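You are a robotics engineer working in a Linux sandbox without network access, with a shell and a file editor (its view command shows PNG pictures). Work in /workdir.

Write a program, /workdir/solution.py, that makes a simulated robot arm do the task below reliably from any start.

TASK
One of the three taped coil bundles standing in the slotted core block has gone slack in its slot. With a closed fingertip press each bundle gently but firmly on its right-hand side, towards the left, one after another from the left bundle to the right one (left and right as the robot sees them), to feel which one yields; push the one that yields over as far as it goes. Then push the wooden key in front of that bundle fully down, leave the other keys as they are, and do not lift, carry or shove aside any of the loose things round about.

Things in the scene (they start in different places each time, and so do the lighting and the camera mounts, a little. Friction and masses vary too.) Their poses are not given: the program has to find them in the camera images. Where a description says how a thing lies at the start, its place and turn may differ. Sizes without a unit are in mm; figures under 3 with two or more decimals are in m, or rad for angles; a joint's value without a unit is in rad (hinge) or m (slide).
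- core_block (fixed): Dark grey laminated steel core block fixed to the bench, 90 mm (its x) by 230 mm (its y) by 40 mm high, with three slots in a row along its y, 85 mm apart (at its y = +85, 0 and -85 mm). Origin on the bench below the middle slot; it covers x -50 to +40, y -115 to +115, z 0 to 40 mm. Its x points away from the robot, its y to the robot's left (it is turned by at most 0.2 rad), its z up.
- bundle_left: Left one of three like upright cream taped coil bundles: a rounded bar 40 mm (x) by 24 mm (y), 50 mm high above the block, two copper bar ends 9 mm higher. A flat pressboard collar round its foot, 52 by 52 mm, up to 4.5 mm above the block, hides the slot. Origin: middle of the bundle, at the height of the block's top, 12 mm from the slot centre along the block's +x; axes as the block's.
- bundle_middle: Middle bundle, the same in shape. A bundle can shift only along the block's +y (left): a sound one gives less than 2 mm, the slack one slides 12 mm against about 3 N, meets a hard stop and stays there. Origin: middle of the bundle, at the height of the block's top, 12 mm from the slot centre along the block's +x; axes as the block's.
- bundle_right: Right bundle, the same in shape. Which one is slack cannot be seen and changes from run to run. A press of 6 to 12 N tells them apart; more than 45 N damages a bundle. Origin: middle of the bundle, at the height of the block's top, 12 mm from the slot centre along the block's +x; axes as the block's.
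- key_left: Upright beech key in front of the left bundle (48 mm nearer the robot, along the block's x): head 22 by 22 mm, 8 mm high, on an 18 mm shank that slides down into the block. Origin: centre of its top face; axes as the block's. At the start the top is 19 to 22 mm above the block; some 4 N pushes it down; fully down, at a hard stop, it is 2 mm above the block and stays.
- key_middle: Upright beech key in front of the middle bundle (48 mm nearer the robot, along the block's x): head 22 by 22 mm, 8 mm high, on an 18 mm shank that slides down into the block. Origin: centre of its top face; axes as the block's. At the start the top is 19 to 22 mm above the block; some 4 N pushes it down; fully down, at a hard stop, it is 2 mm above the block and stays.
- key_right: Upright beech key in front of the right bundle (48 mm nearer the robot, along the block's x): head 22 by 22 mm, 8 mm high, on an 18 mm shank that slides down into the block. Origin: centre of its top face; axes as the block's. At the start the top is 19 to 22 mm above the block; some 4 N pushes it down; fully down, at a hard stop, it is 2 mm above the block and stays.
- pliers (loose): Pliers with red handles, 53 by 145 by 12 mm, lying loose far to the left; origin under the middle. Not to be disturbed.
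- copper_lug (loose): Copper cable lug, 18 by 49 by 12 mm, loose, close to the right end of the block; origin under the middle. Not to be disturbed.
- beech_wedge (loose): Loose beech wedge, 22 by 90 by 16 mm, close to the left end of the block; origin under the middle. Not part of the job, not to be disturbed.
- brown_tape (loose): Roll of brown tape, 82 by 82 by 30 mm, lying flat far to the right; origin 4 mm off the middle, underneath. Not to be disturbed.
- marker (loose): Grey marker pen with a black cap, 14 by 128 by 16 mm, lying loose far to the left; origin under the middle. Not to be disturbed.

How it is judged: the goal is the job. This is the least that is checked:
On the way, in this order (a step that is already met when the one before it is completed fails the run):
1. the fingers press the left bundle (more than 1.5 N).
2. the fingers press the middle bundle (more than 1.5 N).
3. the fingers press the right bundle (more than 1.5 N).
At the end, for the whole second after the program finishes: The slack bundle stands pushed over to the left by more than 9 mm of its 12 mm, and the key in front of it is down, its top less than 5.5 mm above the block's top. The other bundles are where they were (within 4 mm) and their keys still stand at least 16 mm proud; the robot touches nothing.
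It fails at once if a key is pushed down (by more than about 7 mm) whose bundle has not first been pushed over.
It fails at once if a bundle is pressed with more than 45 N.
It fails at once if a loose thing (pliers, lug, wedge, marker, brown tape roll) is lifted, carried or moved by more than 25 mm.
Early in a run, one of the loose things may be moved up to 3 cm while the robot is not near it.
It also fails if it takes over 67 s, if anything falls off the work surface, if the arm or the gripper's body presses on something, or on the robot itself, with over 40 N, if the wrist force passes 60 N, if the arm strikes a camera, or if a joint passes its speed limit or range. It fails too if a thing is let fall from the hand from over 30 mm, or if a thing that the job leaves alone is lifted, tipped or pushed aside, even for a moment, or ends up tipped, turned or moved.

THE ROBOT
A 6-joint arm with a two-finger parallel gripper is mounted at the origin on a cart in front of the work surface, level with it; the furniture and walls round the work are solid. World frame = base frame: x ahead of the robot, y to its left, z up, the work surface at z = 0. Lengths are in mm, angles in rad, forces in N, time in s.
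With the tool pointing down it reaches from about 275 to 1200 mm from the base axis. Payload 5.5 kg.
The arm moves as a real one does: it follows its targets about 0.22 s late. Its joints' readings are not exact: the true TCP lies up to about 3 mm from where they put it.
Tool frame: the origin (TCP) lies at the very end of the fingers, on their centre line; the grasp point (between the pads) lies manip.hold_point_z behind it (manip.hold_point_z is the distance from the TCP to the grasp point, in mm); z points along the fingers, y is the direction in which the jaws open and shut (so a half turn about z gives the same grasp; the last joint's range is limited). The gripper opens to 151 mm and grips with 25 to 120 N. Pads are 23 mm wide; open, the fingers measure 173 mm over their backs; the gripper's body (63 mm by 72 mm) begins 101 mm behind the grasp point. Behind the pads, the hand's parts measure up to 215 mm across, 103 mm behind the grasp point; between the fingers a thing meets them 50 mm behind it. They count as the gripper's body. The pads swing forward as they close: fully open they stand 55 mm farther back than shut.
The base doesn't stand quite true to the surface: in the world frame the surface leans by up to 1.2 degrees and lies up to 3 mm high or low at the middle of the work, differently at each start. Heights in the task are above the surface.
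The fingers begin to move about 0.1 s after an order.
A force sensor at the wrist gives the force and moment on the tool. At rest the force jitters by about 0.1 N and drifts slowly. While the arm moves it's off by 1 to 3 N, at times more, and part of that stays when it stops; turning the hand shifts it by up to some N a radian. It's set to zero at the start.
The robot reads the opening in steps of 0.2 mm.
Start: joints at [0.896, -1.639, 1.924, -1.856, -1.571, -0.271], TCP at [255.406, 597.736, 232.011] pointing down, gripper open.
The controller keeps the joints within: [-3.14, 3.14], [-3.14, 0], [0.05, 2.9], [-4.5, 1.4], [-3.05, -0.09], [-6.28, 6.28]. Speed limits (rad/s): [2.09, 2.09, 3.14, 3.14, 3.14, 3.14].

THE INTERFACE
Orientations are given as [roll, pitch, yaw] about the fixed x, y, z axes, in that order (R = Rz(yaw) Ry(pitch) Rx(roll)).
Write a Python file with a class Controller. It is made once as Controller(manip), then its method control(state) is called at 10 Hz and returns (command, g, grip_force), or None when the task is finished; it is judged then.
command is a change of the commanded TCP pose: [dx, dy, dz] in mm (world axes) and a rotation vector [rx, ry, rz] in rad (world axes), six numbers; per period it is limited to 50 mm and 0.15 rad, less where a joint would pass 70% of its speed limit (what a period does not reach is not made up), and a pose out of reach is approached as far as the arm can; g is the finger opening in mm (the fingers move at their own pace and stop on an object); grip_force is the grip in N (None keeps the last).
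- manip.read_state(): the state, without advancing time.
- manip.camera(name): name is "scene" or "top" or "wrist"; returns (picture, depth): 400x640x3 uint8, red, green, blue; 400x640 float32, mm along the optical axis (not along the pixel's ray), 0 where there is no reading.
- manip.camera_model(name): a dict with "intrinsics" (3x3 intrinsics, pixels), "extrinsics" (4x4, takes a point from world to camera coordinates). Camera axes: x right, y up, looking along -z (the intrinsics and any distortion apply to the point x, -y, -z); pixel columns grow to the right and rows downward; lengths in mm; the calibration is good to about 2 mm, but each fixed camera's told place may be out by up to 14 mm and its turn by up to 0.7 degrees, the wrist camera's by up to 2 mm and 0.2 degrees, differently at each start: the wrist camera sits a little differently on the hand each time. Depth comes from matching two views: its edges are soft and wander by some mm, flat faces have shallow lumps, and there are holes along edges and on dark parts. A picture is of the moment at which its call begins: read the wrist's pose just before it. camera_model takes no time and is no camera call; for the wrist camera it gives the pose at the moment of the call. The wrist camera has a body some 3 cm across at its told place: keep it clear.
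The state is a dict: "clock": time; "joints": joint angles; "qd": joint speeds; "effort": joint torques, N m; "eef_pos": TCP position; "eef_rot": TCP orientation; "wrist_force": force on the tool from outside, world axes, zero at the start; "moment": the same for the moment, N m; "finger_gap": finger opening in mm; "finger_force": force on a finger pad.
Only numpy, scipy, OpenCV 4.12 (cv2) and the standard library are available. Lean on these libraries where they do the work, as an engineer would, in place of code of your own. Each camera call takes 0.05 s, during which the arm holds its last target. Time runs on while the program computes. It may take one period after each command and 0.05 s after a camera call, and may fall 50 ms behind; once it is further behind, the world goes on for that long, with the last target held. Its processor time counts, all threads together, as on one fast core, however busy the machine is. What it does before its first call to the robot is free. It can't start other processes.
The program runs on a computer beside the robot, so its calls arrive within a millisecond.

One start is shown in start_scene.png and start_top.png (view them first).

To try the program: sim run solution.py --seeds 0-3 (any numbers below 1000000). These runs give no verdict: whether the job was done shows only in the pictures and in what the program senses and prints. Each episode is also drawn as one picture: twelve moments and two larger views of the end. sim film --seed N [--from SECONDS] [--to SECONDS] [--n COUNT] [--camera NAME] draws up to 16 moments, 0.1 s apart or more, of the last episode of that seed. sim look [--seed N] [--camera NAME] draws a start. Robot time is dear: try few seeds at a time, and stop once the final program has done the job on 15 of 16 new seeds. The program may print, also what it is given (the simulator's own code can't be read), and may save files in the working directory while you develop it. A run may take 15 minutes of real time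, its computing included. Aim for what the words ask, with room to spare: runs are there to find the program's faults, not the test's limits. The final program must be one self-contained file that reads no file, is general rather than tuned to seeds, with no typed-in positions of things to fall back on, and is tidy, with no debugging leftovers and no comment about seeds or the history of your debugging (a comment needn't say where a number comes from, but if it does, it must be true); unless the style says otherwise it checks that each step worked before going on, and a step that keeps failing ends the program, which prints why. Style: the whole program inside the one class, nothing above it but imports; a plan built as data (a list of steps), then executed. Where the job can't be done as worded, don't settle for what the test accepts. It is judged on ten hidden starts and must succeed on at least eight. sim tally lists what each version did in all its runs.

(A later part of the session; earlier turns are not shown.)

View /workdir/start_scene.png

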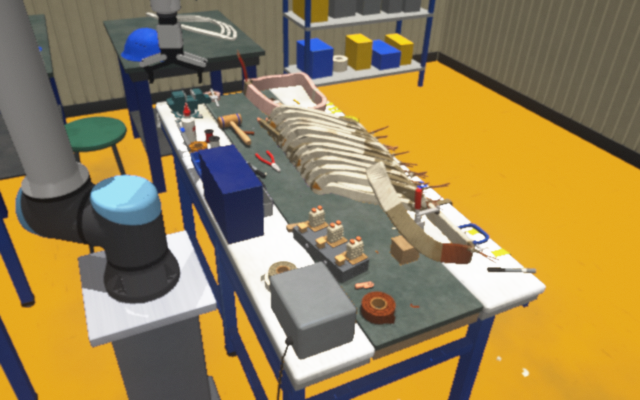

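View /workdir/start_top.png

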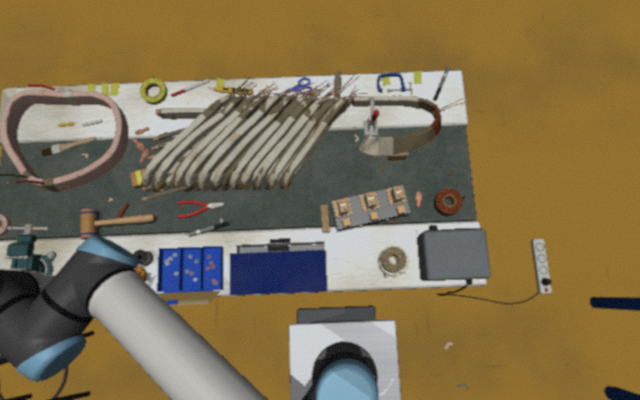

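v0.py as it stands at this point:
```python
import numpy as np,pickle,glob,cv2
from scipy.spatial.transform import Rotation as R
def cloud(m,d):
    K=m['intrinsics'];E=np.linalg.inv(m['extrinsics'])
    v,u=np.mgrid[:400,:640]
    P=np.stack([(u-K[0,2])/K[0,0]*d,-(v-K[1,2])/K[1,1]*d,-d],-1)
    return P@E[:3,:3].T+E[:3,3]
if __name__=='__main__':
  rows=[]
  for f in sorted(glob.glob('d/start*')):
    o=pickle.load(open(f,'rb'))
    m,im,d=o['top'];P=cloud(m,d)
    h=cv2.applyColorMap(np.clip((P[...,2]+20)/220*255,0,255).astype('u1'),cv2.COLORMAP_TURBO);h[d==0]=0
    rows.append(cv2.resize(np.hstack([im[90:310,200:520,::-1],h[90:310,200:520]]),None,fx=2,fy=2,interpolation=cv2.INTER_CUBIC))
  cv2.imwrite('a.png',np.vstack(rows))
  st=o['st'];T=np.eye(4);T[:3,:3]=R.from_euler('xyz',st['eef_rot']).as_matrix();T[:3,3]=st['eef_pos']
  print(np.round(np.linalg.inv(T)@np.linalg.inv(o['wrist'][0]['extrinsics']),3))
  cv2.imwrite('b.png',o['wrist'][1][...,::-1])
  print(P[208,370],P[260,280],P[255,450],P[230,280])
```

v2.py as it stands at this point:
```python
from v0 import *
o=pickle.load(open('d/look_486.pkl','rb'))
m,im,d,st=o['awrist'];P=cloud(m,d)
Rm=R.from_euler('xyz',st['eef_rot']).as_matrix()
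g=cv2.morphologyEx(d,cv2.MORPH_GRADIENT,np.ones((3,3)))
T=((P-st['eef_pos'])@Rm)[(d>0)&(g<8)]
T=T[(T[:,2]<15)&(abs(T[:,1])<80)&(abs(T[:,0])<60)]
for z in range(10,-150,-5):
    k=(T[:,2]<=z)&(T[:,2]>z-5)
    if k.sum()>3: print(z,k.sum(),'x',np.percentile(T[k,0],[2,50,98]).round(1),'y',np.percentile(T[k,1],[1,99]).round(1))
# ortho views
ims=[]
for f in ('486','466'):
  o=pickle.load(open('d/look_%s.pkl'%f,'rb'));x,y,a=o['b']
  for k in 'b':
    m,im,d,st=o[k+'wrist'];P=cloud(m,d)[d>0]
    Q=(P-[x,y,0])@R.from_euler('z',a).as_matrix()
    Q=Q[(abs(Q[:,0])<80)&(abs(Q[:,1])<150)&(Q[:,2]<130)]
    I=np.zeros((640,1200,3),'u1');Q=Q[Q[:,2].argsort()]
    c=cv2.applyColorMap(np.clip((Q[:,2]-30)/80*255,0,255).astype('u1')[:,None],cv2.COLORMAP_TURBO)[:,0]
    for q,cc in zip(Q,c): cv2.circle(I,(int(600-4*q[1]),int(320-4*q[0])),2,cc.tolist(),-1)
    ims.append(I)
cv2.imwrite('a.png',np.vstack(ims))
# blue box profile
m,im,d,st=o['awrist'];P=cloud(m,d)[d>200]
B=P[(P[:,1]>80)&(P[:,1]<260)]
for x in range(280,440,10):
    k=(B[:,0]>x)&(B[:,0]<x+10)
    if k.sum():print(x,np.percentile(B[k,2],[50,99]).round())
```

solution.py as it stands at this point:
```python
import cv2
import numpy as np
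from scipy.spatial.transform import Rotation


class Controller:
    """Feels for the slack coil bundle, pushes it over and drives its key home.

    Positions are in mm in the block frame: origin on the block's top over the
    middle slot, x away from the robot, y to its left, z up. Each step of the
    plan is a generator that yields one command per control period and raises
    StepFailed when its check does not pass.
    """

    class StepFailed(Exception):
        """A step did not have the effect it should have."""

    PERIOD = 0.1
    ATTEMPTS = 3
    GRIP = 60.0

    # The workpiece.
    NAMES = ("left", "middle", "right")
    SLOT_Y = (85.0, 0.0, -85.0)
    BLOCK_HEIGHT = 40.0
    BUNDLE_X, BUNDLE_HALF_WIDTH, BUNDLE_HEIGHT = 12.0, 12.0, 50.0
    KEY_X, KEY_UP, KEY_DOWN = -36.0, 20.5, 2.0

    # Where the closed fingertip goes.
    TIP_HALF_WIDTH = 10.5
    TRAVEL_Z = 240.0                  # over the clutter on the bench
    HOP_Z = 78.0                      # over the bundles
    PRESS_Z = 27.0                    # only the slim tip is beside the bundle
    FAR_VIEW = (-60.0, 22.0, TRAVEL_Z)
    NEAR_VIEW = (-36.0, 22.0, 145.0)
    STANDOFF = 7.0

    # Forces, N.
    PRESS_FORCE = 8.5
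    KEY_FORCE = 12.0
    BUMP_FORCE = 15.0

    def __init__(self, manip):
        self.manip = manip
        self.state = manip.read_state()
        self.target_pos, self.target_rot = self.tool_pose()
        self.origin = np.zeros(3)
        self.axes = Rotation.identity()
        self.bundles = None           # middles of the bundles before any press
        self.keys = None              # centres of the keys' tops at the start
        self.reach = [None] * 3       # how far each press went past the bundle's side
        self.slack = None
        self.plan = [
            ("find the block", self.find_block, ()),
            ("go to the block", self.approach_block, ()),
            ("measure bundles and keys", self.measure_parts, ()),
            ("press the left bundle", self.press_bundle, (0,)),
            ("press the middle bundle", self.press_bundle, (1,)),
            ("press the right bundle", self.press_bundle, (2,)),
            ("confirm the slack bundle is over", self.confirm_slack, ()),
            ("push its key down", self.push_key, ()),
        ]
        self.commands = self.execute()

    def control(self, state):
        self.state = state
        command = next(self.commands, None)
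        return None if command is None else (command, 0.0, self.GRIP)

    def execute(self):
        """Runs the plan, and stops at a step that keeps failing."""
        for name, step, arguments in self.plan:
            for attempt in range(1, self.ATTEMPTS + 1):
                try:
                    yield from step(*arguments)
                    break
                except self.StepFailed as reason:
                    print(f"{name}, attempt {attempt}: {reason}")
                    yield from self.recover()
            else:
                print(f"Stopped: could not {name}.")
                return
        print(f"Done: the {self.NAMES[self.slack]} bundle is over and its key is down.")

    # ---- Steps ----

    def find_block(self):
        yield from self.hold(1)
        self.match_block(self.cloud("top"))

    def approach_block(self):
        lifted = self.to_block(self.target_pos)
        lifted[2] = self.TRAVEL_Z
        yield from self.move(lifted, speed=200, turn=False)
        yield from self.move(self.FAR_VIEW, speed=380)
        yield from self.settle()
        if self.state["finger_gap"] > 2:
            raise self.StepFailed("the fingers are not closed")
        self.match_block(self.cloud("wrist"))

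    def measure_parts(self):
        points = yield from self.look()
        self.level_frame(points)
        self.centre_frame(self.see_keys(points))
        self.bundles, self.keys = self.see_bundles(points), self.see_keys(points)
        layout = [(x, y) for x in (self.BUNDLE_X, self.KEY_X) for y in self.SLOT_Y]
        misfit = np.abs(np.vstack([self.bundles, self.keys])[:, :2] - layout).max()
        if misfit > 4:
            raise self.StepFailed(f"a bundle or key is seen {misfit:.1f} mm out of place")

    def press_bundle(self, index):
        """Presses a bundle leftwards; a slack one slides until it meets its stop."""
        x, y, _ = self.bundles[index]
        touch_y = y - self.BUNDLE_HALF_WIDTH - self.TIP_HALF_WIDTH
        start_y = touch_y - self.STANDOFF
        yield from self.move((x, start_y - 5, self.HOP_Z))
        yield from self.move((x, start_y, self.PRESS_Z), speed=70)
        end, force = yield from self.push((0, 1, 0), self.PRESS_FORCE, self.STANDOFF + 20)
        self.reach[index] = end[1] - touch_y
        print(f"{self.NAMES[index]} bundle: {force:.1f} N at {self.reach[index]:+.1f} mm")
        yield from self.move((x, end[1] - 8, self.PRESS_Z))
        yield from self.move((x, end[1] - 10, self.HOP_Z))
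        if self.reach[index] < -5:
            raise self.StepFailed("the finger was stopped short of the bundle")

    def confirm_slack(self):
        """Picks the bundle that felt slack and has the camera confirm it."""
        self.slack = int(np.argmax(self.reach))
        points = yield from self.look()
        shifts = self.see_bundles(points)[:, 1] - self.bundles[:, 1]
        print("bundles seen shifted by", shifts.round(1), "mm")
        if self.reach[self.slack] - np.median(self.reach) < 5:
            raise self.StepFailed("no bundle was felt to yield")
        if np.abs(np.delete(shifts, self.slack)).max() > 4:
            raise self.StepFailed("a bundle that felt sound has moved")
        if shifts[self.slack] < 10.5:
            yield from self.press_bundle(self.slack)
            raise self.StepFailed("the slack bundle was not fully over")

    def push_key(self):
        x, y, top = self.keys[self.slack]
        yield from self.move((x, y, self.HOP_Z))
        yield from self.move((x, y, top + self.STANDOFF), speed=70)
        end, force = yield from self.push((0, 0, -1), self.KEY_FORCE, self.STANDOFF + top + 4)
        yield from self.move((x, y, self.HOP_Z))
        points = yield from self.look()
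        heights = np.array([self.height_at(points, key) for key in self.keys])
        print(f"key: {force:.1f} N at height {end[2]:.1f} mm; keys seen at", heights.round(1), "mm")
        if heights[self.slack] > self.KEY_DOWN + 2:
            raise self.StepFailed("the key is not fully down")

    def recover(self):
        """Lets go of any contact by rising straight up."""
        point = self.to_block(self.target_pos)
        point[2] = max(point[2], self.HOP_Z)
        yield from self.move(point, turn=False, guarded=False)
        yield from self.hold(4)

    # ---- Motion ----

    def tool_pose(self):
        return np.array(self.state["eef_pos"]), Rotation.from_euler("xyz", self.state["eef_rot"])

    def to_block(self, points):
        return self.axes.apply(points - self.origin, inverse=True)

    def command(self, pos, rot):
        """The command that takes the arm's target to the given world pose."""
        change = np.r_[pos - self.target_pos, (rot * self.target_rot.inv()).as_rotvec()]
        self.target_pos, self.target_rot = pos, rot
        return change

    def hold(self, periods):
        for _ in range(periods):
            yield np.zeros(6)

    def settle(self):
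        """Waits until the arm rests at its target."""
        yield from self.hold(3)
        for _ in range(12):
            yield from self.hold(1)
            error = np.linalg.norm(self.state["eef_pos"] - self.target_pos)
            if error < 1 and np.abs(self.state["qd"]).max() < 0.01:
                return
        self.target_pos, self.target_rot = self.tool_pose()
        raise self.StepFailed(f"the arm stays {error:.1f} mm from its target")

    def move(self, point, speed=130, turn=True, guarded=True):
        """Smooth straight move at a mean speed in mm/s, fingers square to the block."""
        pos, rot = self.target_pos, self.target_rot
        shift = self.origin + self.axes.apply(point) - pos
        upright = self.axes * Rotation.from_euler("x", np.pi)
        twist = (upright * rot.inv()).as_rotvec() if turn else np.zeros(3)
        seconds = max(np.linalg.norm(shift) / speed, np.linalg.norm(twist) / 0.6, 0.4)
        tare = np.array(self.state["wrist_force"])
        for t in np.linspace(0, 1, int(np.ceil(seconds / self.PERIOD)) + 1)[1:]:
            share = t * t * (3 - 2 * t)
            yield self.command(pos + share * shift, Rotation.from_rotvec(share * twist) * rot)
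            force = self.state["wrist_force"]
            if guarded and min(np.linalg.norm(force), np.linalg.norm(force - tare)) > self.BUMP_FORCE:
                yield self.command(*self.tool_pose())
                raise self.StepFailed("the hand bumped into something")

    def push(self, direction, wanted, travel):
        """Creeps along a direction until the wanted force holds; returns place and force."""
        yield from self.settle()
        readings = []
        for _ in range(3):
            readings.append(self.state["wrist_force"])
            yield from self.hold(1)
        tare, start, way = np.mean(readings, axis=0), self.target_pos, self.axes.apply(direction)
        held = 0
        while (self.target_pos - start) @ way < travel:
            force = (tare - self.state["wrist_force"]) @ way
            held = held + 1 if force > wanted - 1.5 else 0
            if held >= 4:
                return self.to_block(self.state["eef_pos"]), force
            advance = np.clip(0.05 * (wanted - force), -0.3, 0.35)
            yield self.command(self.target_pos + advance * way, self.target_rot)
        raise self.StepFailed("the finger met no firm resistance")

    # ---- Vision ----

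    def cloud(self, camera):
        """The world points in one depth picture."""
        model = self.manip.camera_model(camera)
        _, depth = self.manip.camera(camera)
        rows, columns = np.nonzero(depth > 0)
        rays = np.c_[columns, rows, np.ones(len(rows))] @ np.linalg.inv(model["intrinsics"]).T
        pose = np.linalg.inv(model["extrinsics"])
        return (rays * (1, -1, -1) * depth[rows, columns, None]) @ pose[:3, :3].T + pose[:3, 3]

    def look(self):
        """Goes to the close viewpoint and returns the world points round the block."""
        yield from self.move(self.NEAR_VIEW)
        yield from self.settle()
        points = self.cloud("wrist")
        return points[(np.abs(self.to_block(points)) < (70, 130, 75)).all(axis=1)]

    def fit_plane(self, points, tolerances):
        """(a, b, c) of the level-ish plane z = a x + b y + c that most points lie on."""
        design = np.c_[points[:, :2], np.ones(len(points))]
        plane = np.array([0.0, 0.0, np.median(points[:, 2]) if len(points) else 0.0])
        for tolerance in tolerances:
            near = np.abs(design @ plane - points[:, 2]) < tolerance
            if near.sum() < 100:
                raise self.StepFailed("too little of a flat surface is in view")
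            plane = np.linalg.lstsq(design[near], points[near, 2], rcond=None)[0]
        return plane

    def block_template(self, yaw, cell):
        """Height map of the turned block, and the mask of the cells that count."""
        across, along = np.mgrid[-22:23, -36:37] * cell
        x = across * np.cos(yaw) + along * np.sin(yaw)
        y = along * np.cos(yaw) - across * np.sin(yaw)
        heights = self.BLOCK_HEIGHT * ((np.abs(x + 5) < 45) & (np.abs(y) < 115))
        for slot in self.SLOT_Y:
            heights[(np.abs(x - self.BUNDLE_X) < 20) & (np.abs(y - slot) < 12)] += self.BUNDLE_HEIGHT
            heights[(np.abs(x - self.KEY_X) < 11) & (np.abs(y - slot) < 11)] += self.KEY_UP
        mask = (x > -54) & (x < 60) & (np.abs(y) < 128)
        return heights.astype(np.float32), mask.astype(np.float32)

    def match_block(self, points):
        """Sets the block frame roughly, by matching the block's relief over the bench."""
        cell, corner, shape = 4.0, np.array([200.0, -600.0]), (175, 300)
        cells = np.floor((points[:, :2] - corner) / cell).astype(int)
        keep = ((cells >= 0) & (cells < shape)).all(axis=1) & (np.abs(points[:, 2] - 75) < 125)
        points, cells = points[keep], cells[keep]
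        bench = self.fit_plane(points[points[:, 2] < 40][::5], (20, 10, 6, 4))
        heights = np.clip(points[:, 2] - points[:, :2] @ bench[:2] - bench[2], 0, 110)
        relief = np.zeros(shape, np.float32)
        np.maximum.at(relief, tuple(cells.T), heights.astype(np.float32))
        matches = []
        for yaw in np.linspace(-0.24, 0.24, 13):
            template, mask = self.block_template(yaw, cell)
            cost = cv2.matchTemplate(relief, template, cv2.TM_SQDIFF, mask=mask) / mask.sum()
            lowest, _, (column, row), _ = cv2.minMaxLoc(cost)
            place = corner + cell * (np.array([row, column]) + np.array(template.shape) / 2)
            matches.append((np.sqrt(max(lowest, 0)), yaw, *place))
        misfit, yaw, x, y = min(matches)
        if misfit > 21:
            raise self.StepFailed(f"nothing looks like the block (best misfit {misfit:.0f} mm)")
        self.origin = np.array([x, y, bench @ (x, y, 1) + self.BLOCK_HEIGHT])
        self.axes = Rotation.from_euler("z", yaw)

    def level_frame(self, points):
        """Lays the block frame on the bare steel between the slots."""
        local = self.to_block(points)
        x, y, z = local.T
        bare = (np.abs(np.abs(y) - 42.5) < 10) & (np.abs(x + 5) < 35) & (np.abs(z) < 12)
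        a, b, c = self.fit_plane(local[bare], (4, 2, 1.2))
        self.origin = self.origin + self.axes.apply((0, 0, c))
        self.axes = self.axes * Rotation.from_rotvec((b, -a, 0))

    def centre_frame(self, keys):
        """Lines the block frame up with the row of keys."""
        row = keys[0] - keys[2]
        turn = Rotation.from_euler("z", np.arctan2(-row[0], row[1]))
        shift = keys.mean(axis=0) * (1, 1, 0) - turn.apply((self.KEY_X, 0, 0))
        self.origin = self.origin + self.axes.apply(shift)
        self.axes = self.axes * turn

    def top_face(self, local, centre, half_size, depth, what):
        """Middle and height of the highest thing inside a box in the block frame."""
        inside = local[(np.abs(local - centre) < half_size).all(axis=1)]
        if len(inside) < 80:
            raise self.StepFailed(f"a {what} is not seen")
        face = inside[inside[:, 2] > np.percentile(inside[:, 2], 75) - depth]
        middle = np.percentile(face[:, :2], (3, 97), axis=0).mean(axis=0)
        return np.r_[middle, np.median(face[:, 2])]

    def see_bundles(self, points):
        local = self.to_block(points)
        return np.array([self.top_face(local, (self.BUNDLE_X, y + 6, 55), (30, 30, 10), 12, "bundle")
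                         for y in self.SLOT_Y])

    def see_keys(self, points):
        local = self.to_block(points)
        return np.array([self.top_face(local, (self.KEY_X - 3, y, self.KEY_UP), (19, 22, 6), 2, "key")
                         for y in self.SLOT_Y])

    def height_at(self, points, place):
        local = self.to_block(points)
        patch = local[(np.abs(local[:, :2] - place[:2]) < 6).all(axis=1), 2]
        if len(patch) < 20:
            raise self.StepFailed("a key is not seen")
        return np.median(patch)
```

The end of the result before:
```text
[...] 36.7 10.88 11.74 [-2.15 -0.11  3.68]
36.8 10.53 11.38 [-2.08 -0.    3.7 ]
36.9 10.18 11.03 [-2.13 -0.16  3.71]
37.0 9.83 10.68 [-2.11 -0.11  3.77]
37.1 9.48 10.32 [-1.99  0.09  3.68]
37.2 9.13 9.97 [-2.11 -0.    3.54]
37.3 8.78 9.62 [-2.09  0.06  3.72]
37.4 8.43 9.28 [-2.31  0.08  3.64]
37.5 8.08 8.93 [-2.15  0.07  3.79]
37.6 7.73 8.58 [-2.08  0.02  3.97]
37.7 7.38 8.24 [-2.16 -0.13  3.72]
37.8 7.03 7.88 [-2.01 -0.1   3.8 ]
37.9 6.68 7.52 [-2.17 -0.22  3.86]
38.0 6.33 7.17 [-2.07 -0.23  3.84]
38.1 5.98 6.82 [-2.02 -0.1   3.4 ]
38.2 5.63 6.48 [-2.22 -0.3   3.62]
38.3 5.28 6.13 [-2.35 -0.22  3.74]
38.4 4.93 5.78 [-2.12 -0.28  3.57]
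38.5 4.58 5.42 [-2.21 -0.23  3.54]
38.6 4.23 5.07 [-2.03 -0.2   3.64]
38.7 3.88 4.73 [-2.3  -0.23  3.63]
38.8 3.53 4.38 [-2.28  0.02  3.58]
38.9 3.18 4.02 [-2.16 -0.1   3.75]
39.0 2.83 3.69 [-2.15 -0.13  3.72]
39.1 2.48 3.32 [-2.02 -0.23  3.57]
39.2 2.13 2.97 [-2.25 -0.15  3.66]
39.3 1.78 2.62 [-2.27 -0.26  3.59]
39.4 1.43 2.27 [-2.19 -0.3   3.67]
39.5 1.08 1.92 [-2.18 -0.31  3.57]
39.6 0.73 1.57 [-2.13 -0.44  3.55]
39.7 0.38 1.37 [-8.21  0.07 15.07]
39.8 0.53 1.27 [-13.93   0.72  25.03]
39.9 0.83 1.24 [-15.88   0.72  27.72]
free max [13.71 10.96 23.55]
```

```bash
cd /workdir; cat > v3.py <<'E'
from v0 import *
ims=[]
for f in ('486','466'):
    o=pickle.load(open('d/look_%s.pkl'%f,'rb'))
    Q=np.vstack([cloud(*o[k+'wrist'][:3:2])[(cv2.erode(o[k+'wrist'][2],np.ones((5,5)))>(235 if k=='a' else 235))] for k in 'a'])
    Q=Q[(Q[:,0]>250)&(Q[:,0]<560)&(abs(Q[:,1])<400)]
    I=np.zeros((620,1600,3),'u1');Q=Q[Q[:,2].argsort()]
    c=cv2.applyColorMap(np.clip((Q[:,2])/180*255,0,255).astype('u1')[:,None],cv2.COLORMAP_TURBO)[:,0]
    for q,cc in zip(Q,c): cv2.circle(I,(int(800-2*q[1]),int(1120-2*q[0])),1,cc.tolist(),-1)
    for x in range(300,550,50): cv2.line(I,(0,1120-2*x),(1600,1120-2*x),(255,255,255));cv2.putText(I,str(x),(0,1120-2*x),0,.6,(255,255,255))
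    ims.append(I)
    for y in range(40,320,20):
        B=Q[(abs(Q[:,1]-y)<10)&(Q[:,0]<420)]
        print(y,[round(np.percentile(B[B[:,2]>z,0],99.5)) if (B[:,2]>z).sum()>5 else None for z in (70,95,105,115,150)])
cv2.imwrite('a.png',np.vstack(ims))
E
python3 v3.py; sim look --seed 1 --camera top; sim look --seed 0 --camera top
```

View /workdir/a.png

```text
40 [384, 384, 383, 273, 273]
60 [385, 384, 384, None, None]
80 [385, 385, 384, None, None]
100 [385, 384, 384, 383, 357]
120 [384, 384, 384, 363, 356]
140 [397, 397, 385, 371, 370]
160 [398, 398, 393, 371, 370]
180 [399, 399, 396, 383, 371]
200 [394, 394, 392, 383, 370]
220 [385, 385, 385, 358, 357]
240 [386, 386, 386, 385, 357]
260 [386, 386, 386, 366, 274]
280 [386, None, None, None, None]
300 [354, None, None, None, None]
40 [383, 383, 383, 354, 354]
60 [384, 383, 383, 355, 354]
80 [384, 383, 383, 355, 354]
100 [385, 384, 383, 355, 354]
120 [385, 384, 384, 355, 355]
140 [395, 395, 383, 368, 368]
160 [398, 397, 383, 369, 369]
180 [398, 398, 383, 369, 369]
200 [398, 398, 384, 370, 370]
220 [385, 384, 384, None, None]
240 [385, None, None, None, None]
260 [None, None, None, None, None]
280 [None, None, None, None, None]
300 [None, None, None, None, None]
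picture: /workdir/pics/look_1.png
picture: /workdir/pics/look_2.png
```

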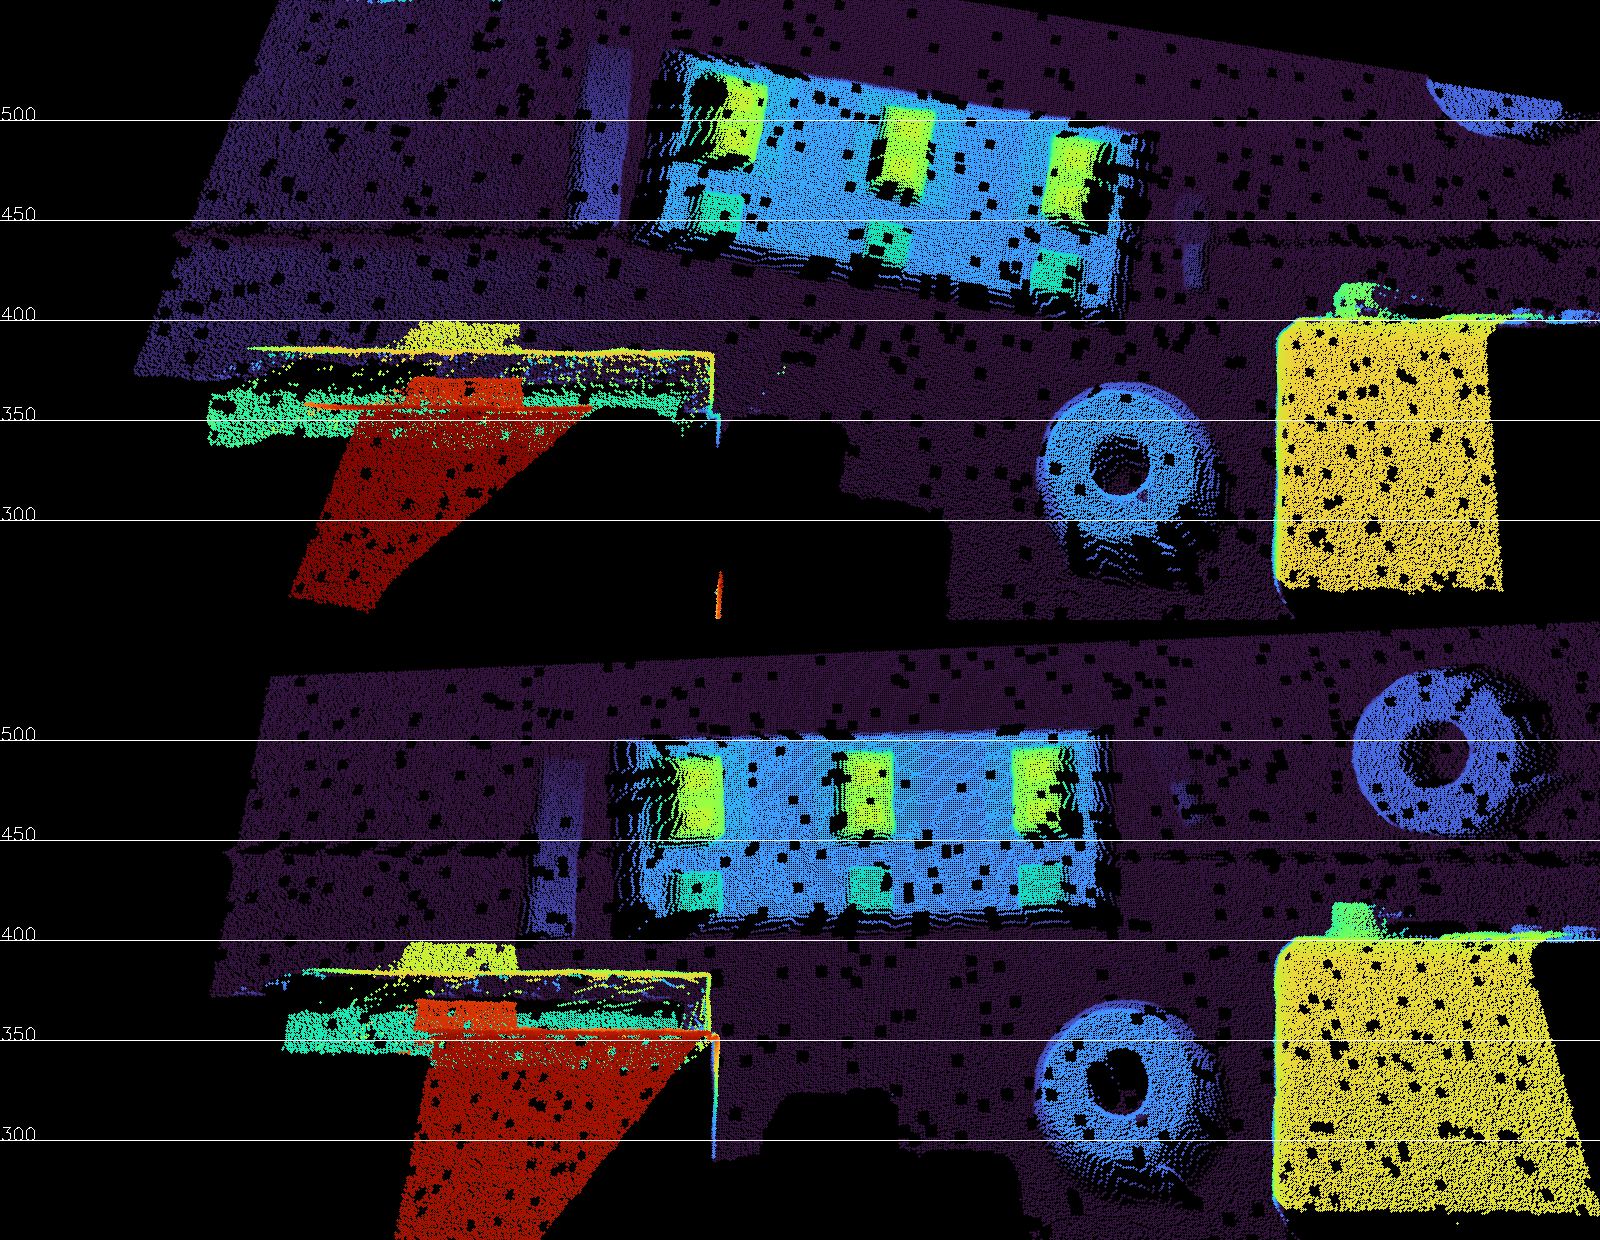

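```bash
cd /workdir; cp solution.py snap.py; cat >> snap.py <<'E'

import pickle
_B=Controller
class Controller(_B):
    def control(s,st):
        p=s.cloud('top');s.match_block(p)
        k=s.origin+s.axes.apply([[-36,y,0] for y in s.SLOT_Y])
        print(s.origin.round(),s.axes.as_rotvec()[2].round(2),k[:,:2].round().tolist())
        pickle.dump(p.astype('f4'),open('d/top_%d_%d.pkl'%tuple(s.origin[:2]),'wb'))
E
sim run snap.py --seeds 0-23 | grep -E '^ +\[|rror|Fail'
```

```text
    [470. -38.  47.] -0.2 [[452.0, 52.0], [435.0, -31.0], [418.0, -114.0]]
    [458. 170.  32.] 0.16 [[409.0, 248.0], [422.0, 164.0], [436.0, 80.0]]
    [482. -46.  47.] -0.16 [[460.0, 44.0], [446.0, -40.0], [433.0, -124.0]]
    [458. -46.  39.] 0.04 [[419.0, 37.0], [422.0, -47.0], [425.0, -132.0]]
    [458.  -2.  32.] -0.16 [[436.0, 88.0], [422.0, 4.0], [409.0, -80.0]]
    [462. 122.  35.] -0.08 [[433.0, 210.0], [426.0, 125.0], [419.0, 40.0]]
    [474.  18.  48.] -0.04 [[441.0, 104.0], [438.0, 19.0], [435.0, -65.0]]
    [466. 122.  39.] -0.12 [[440.0, 211.0], [430.0, 126.0], [420.0, 42.0]]
    [474. 126.  45.] 0.12 [[428.0, 206.0], [438.0, 122.0], [448.0, 37.0]]
    [502. -42.  41.] 0.12 [[456.0, 38.0], [466.0, -46.0], [476.0, -131.0]]
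    [486. -70.  36.] -0.16 [[464.0, 20.0], [450.0, -64.0], [437.0, -148.0]]
    [442. -26.  33.] -0.16 [[420.0, 64.0], [406.0, -20.0], [393.0, -104.0]]
    [474. 134.  34.] -0.16 [[452.0, 224.0], [438.0, 140.0], [425.0, 56.0]]
    [498. 106.  48.] -0.08 [[469.0, 194.0], [462.0, 109.0], [455.0, 24.0]]
    [474. -62.  44.] 0.16 [[425.0, 16.0], [438.0, -68.0], [452.0, -152.0]]
    [466.  42.  43.] -0.2 [[448.0, 132.0], [431.0, 49.0], [414.0, -34.0]]
    [470.  10.  45.] -0.08 [[441.0, 98.0], [434.0, 13.0], [427.0, -72.0]]
    [474. -78.  37.] -0.08 [[445.0, 10.0], [438.0, -75.0], [431.0, -160.0]]
    [482.  70.  27.] -0.16 [[460.0, 160.0], [446.0, 76.0], [433.0, -8.0]]
    [486. 134.  31.] -0.16 [[464.0, 224.0], [450.0, 140.0], [437.0, 56.0]]
    [470.   6.  47.] 0.0 [[434.0, 91.0], [434.0, 6.0], [434.0, -79.0]]
    [498.  46.  54.] -0.16 [[476.0, 136.0], [462.0, 52.0], [449.0, -32.0]]
    [482. -74.  48.] 0.08 [[439.0, 8.0], [446.0, -77.0], [453.0, -162.0]]
    [482.  14.  48.] -0.16 [[460.0, 104.0], [446.0, 20.0], [433.0, -64.0]]
```

```bash
cd /workdir; python3 - <<'E'
s=open('solution.py').read()
def rep(a,b):
    global s
    assert s.count(a)==1,a
    s=s.replace(a,b)
rep('''    KEY_X, KEY_UP, KEY_DOWN = -36.0, 20.5, 2.0
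''','''    SOUND_GIVE, SLACK_GIVE = 1.0, 12.0
    KEY_X, KEY_UP, KEY_DOWN = -36.0, 20.5, 2.0
''')
rep('''    STANDOFF = 7.0

    # Forces, N.
    PRESS_FORCE = 8.5
    KEY_FORCE = 12.0
''','''    STANDOFF = 7.0
    KEY_LEAN = 0.12                   # rad; keeps the hand off things in front of the block

    # Forces, N, and speeds while feeling, mm/s.
    TOUCH_FORCE = 1.5
    PRESS_FORCE = 8.5
    KEY_FORCE = 11.0
''')
rep('''    BUMP_FORCE = 15.0
''','''    BUMP_FORCE = 15.0
    FEEL_SPEED, CREEP_SPEED = 4.0, 1.2
''')
rep('''        end, force = yield from self.push((0, 1, 0), self.PRESS_FORCE, self.STANDOFF + 20)
''','''        end, force = yield from self.push((0, 1, 0), self.PRESS_FORCE, (self.SOUND_GIVE, self.SLACK_GIVE))
''')
rep('''        yield from self.move((x, end[1] - 8, self.PRESS_Z))
''','''        yield from self.move((x, end[1] - 8, self.PRESS_Z), guarded=False)
''')
rep('''        x, y, top = self.keys[self.slack]
        yield from self.move((x, y, self.HOP_Z))
        yield from self.move((x, y, top + self.STANDOFF), speed=70)
        end, force = yield from self.push((0, 0, -1), self.KEY_FORCE, self.STANDOFF + top + 4)
        yield from self.move((x, y, self.HOP_Z))
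''','''        """Pushes the slack bundle's key to its stop and has the camera confirm it."""
        # The leaning fingertip touches with its far edge, so aim a little short.
        x, y, top = self.keys[self.slack] - (2, 0, 0)
        yield from self.move((x + 6, y, self.HOP_Z), lean=self.KEY_LEAN)
        yield from self.move((x, y, top + self.STANDOFF + 1), speed=70, lean=self.KEY_LEAN)
        end, force = yield from self.push((0, 0, -1), self.KEY_FORCE, (top - self.KEY_DOWN,))
        yield from self.move((x, y, top), lean=self.KEY_LEAN, guarded=False)
        yield from self.move((x + 6, y, self.HOP_Z), lean=self.KEY_LEAN)
''')
rep('speed=200, turn=False)','speed=200, lean=None)')
rep('point, turn=False, guarded=False)','point, lean=None, guarded=False)')
rep('''    def move(self, point, speed=130, turn=True, guarded=True):
        """Smooth straight move at a mean speed in mm/s, fingers square to the block."""
''','''    def move(self, point, speed=130, lean=0.0, guarded=True):
        """Smooth straight move at a mean speed in mm/s.

        The hand ends with its jaws along the row of slots, leaning away from
        the robot by `lean`; with None it keeps its orientation.
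        """
''')
rep('''        upright = self.axes * Rotation.from_euler("x", np.pi)
        twist = (upright * rot.inv()).as_rotvec() if turn else np.zeros(3)
''','''        end_rot = rot if lean is None else self.axes * Rotation.from_euler("xy", (np.pi, lean))
        twist = (end_rot * rot.inv()).as_rotvec()
''')
a=s.index('    def push(self'); b=s.index('    # ---- Vision')
s=s[:a]+'''    def push(self, direction, wanted, stops):
        """Feels along a direction until the wanted force holds; returns place and force.

        `stops` are the distances past the first touch at which a hard stop may
        come, in rising order; the finger creeps near them.
        """
        yield from self.settle()
        readings = []
        for _ in range(3):
            readings.append(self.state["wrist_force"])
            yield from self.hold(1)
        tare, start, way = np.mean(readings, axis=0), self.target_pos, self.axes.apply(direction)
        touch, held = None, 0
        for _ in range(150):
            force = (tare - self.state["wrist_force"]) @ way
            gone = (self.target_pos - start) @ way
            held = held + 1 if force > wanted - 1.5 else 0
            if held >= 5:
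                return self.to_block(self.state["eef_pos"]), force
            if gone > self.STANDOFF + stops[-1] + 7:
                break
            if touch is None and force > self.TOUCH_FORCE:
                touch = (self.state["eef_pos"] - start) @ way
            near_stop = touch is not None and np.abs(gone - touch - np.array(stops)).min() < 2
            speed = self.CREEP_SPEED if near_stop else self.FEEL_SPEED
            speed *= np.clip((wanted - force) / 4, -1, 1)
            yield self.command(self.target_pos + speed * self.PERIOD * way, self.target_rot)
        raise self.StepFailed("the finger met no firm resistance")

'''+s[b:]
open('solution.py','w').write(s)
E
cat > an.py <<'E'
import pickle,sys,glob,numpy as np
np.set_printoptions(suppress=True,linewidth=200,precision=1)
for f in sys.argv[1:]:
    o=pickle.load(open(f,'rb'));L=o['log'];print(f,'T',L[-1,0].round(1))
    mask=np.ones(len(L),bool)
    for k in range(1,int(L[:,1].max())+1):
        i=np.nonzero(L[:,1]==k)[0];a=L[i[0]:i[-1]+5];mask[i[0]+3:i[-1]+8]=False
        ax=1 if k<4 else 2
        F=np.abs(a[:,8+ax]);print('  push',k,'peak',F.max().round(1),'norm',np.linalg.norm(a[:,8:11],axis=1).max().round(1),'plateau',np.median(F[F>1.5]).round(1),'t>6N',(F>6).sum()/10,'dur',len(i)/10,end='\n')
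    print('  free max',np.abs(L[mask][:,8:11]).max(0))
E
rm d/run_*; cat solution.py dbg_tail.py > dbg.py; sim run dbg.py --seeds 0-1;  sim run dbg.py --seeds 7; python3 an.py d/run_*
python3 - <<'E'
import pickle,glob,numpy as np
P=pickle.load(open(glob.glob('/workdir/d/top_*')[0],'rb'))
for x in range(520,720,20):
    k=(abs(P[:,0]-x)<10)&(abs(P[:,1])<330);print(x,np.sort(P[k,2])[-3].round(),P[k][P[k,2].argmax(),1].round())
E
```

```text
seed 0: ran (45.93 s, 1.18 s of it while the program computed)
  peaks (forces smoothed over 0.04 s; joint_speed as a share of its limit): {'wrist_N': 15.3, 'joint_speed': 0.47}
  printed:
    left bundle: 8.9 N at +2.2 mm
    middle bundle: 8.9 N at +0.7 mm
    right bundle: 9.1 N at +10.8 mm
    bundles seen shifted by [ 0.5  0.7 11.6] mm
    key: 12.5 N at height 2.2 mm; keys seen at [20.2 21.   1.9] mm
    Done: the right bundle is over and its key is down.
    origin [465.  -33.9  42.7] [ 0.018  0.005 -0.204] 
     [[11.3, 84.2, 50.2], [11.3, 0.5, 49.9], [11.6, -83.8, 50.1]] [[-35.9, 84.3, 20.2], [-36.3, 0.0, 20.9], [-35.9, -84.3, 20.7]]
seed 1: ran (43.13 s, 0.98 s of it while the program computed)
  peaks (forces smoothed over 0.04 s; joint_speed as a share of its limit): {'wrist_N': 14.89, 'joint_speed': 0.38}
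  printed:
    left bundle: 8.9 N at +0.5 mm
    middle bundle: 8.9 N at +10.4 mm
    right bundle: 9.0 N at -1.9 mm
    bundles seen shifted by [ 0.7 11.6  0.7] mm
    key: 13.0 N at height 2.9 mm; keys seen at [21.6  2.3 19.7] mm
    Done: the middle bundle is over and its key is down.
    origin [466.6 156.5  39.8] [0.005 0.02  0.173] 
     [[11.6, 84.1, 50.4], [11.7, 0.1, 50.1], [11.6, -84.0, 50.4]] [[-35.9, 84.4, 21.4], [-36.1, 0.3, 21.1], [-36.0, -84.7, 19.7]]
seed 0 drawn, picture: /workdir/pics/film_33_0.png
seed 1 drawn, picture: /workdir/pics/film_33_1.png
2 run
seed 7: ran (44.62 s, 0.87 s of it while the program computed)
  peaks (forces smoothed over 0.04 s; joint_speed as a share of its limit): {'wrist_N': 15.24, 'joint_speed': 0.35}
  printed:
    left bundle: 8.9 N at +12.6 mm
    middle bundle: 8.9 N at +0.8 mm
    right bundle: 9.1 N at -1.0 mm
    bundles seen shifted by [11.2  1.1  0.7] mm
    key: 13.5 N at height 1.9 mm; keys seen at [ 2.  18.9 21.3] mm
    Done: the left bundle is over and its key is down.
    origin [466.6 125.3  42.4] [ 0.02  -0.003 -0.114] 
     [[12.5, 84.1, 50.3], [12.1, -0.6, 50.0], [11.8, -84.0, 50.0]] [[-35.9, 84.3, 20.1], [-36.2, 0.1, 18.9], [-35.9, -84.3, 21.1]]
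seed 7 drawn, picture: /workdir/pics/film_34_7.png
1 run
d/run_465_-33.pkl T 44.5
  push 1 peak 9.2 norm 9.2 plateau 6.6 t>6N 0.7 dur 4.0
  push 2 peak 9.3 norm 9.9 plateau 6.7 t>6N 0.8 dur 3.7
  push 3 peak 9.5 norm 10.9 plateau 3.6 t>6N 0.8 dur 8.7
  push 4 peak 14.1 norm 15.2 plateau 3.6 t>6N 0.8 dur 9.4
  free max [1.7 1.8 1.6]
d/run_466_125.pkl T 43.2
  push 1 peak 9.1 norm 9.6 plateau 3.4 t>6N 0.7 dur 8.9
  push 2 peak 9.2 norm 9.3 plateau 5.9 t>6N 0.7 dur 3.8
  push 3 peak 9.5 norm 9.8 plateau 6.7 t>6N 0.7 dur 3.2
  push 4 peak 14.1 norm 15.4 plateau 3.6 t>6N 0.7 dur 9.3
  free max [1.9 1.7 1.4]
d/run_466_156.pkl T 41.7
  push 1 peak 8.8 norm 8.9 plateau 5.5 t>6N 0.7 dur 3.8
  push 2 peak 8.8 norm 9.1 plateau 3.1 t>6N 0.7 dur 8.5
  push 3 peak 8.9 norm 10.1 plateau 6.4 t>6N 0.6 dur 2.9
  push 4 peak 13.9 norm 15.3 plateau 3.7 t>6N 0.7 dur 9.3
  free max [1.6 2.5 1.5]
520 64.0 210.0
540 12.0 -330.0
560 105.0 302.0
580 127.0 290.0
600 225.0 -92.0
620 243.0 -89.0
640 251.0 -93.0
660 224.0 -92.0
680 167.0 299.0
700 165.0 286.0
```

View /workdir/pics/film_33_1.png

```bash
cd /workdir; cat > v4.py <<'E'
import pickle,glob,numpy as np
from solution import Controller
from scipy.spatial.transform import Rotation as R
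import solution,cv2
# misfit margins, and clearance of the wrist camera to the standing coil
src=open('solution.py').read().replace("        if misfit > 21:","        self.mis=misfit\n        if misfit > 21:")
g={};exec(src,g)
class M:
    def read_state(s):return dict(eef_pos=np.zeros(3),eef_rot=np.zeros(3))
c=g['Controller'](M())
for f in glob.glob('d/top_*'):
    P=pickle.load(open(f,'rb')).astype(float);c.match_block(P);m=c.mis;L=c.to_block(P)
    H=L[(L[:,2]>120)&(L[:,0]>0)&(abs(L[:,1])<300)]
    cams=[(12+86,y-22.5-d,27+223) for y in c.SLOT_Y for d in (10,30)]+[(-38+112,y-22.5,2+211) for y in c.SLOT_Y]
    cl=min(np.sort(np.linalg.norm(H-k,axis=1))[2] for k in cams)
    o=c.origin.copy()
    try: c.match_block(P[~((abs(L[:,0])<60)&(abs(L[:,1])<120))])
    except Exception: pass
    print(o.round(),round(m,1),'without block',round(c.mis,1),'cam clearance',cl.round())
for f in glob.glob('d/run_*'):
    c.match_block(pickle.load(open(f,'rb'))['clouds'][1][1].astype(float));print(c.mis)
E
python3 v4.py
```

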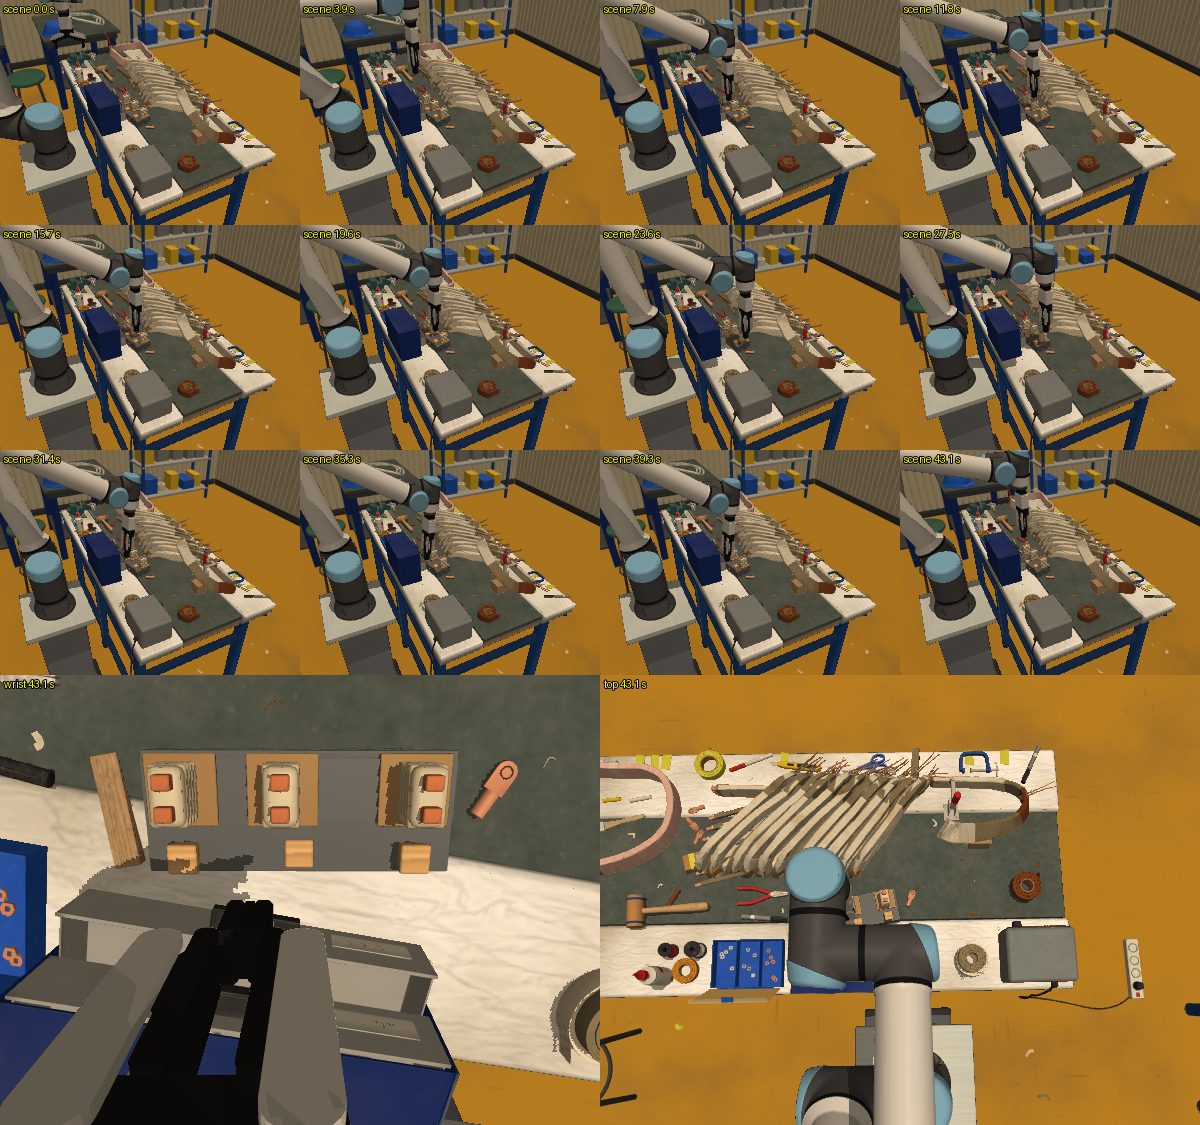

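```text
[466. 122.  39.] 13.6 without block 35.3 cam clearance 102.0
[498.  46.  54.] 13.8 without block 35.4 cam clearance 72.0
[474. -62.  44.] 14.9 without block 35.5 cam clearance 58.0
[482. -46.  47.] 14.5 without block 35.3 cam clearance 70.0
[458. -46.  39.] 14.8 without block 34.9 cam clearance 74.0
[470. -38.  47.] 13.7 without block 35.3 cam clearance 83.0
[482.  70.  27.] 16.6 without block 34.9 cam clearance 80.0
[498. 106.  48.] 14.8 without block 35.3 cam clearance 78.0
[442. -26.  33.] 14.0 without block 35.3 cam clearance 84.0
[486. -70.  36.] 14.5 without block 35.5 cam clearance 59.0
[482. -74.  48.] 14.3 without block 35.2 cam clearance 54.0
[474. 126.  45.] 14.0 without block 35.3 cam clearance 104.0
[466.  42.  43.] 13.7 without block 35.3 cam clearance 96.0
[470.  10.  45.] 13.5 without block 35.6 cam clearance 66.0
[458.  -2.  32.] 13.9 without block 35.5 cam clearance 84.0
[474. -78.  37.] 15.4 without block 35.1 cam clearance 54.0
[470.   6.  47.] 15.0 without block 35.2 cam clearance 64.0
[458. 170.  32.] 15.2 without block 35.4 cam clearance 127.0
[462. 122.  35.] 14.4 without block 35.3 cam clearance 106.0
[474. 134.  34.] 15.8 without block 35.3 cam clearance 95.0
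[502. -42.  41.] 14.8 without block 35.2 cam clearance 57.0
[474.  18.  48.] 13.4 without block 34.8 cam clearance 69.0
[486. 134.  31.] 15.1 without block 35.3 cam clearance 94.0
[482.  14.  48.] 14.9 without block 35.4 cam clearance 67.0
13.761810224468904
13.937762202375277
13.8122238200613
```

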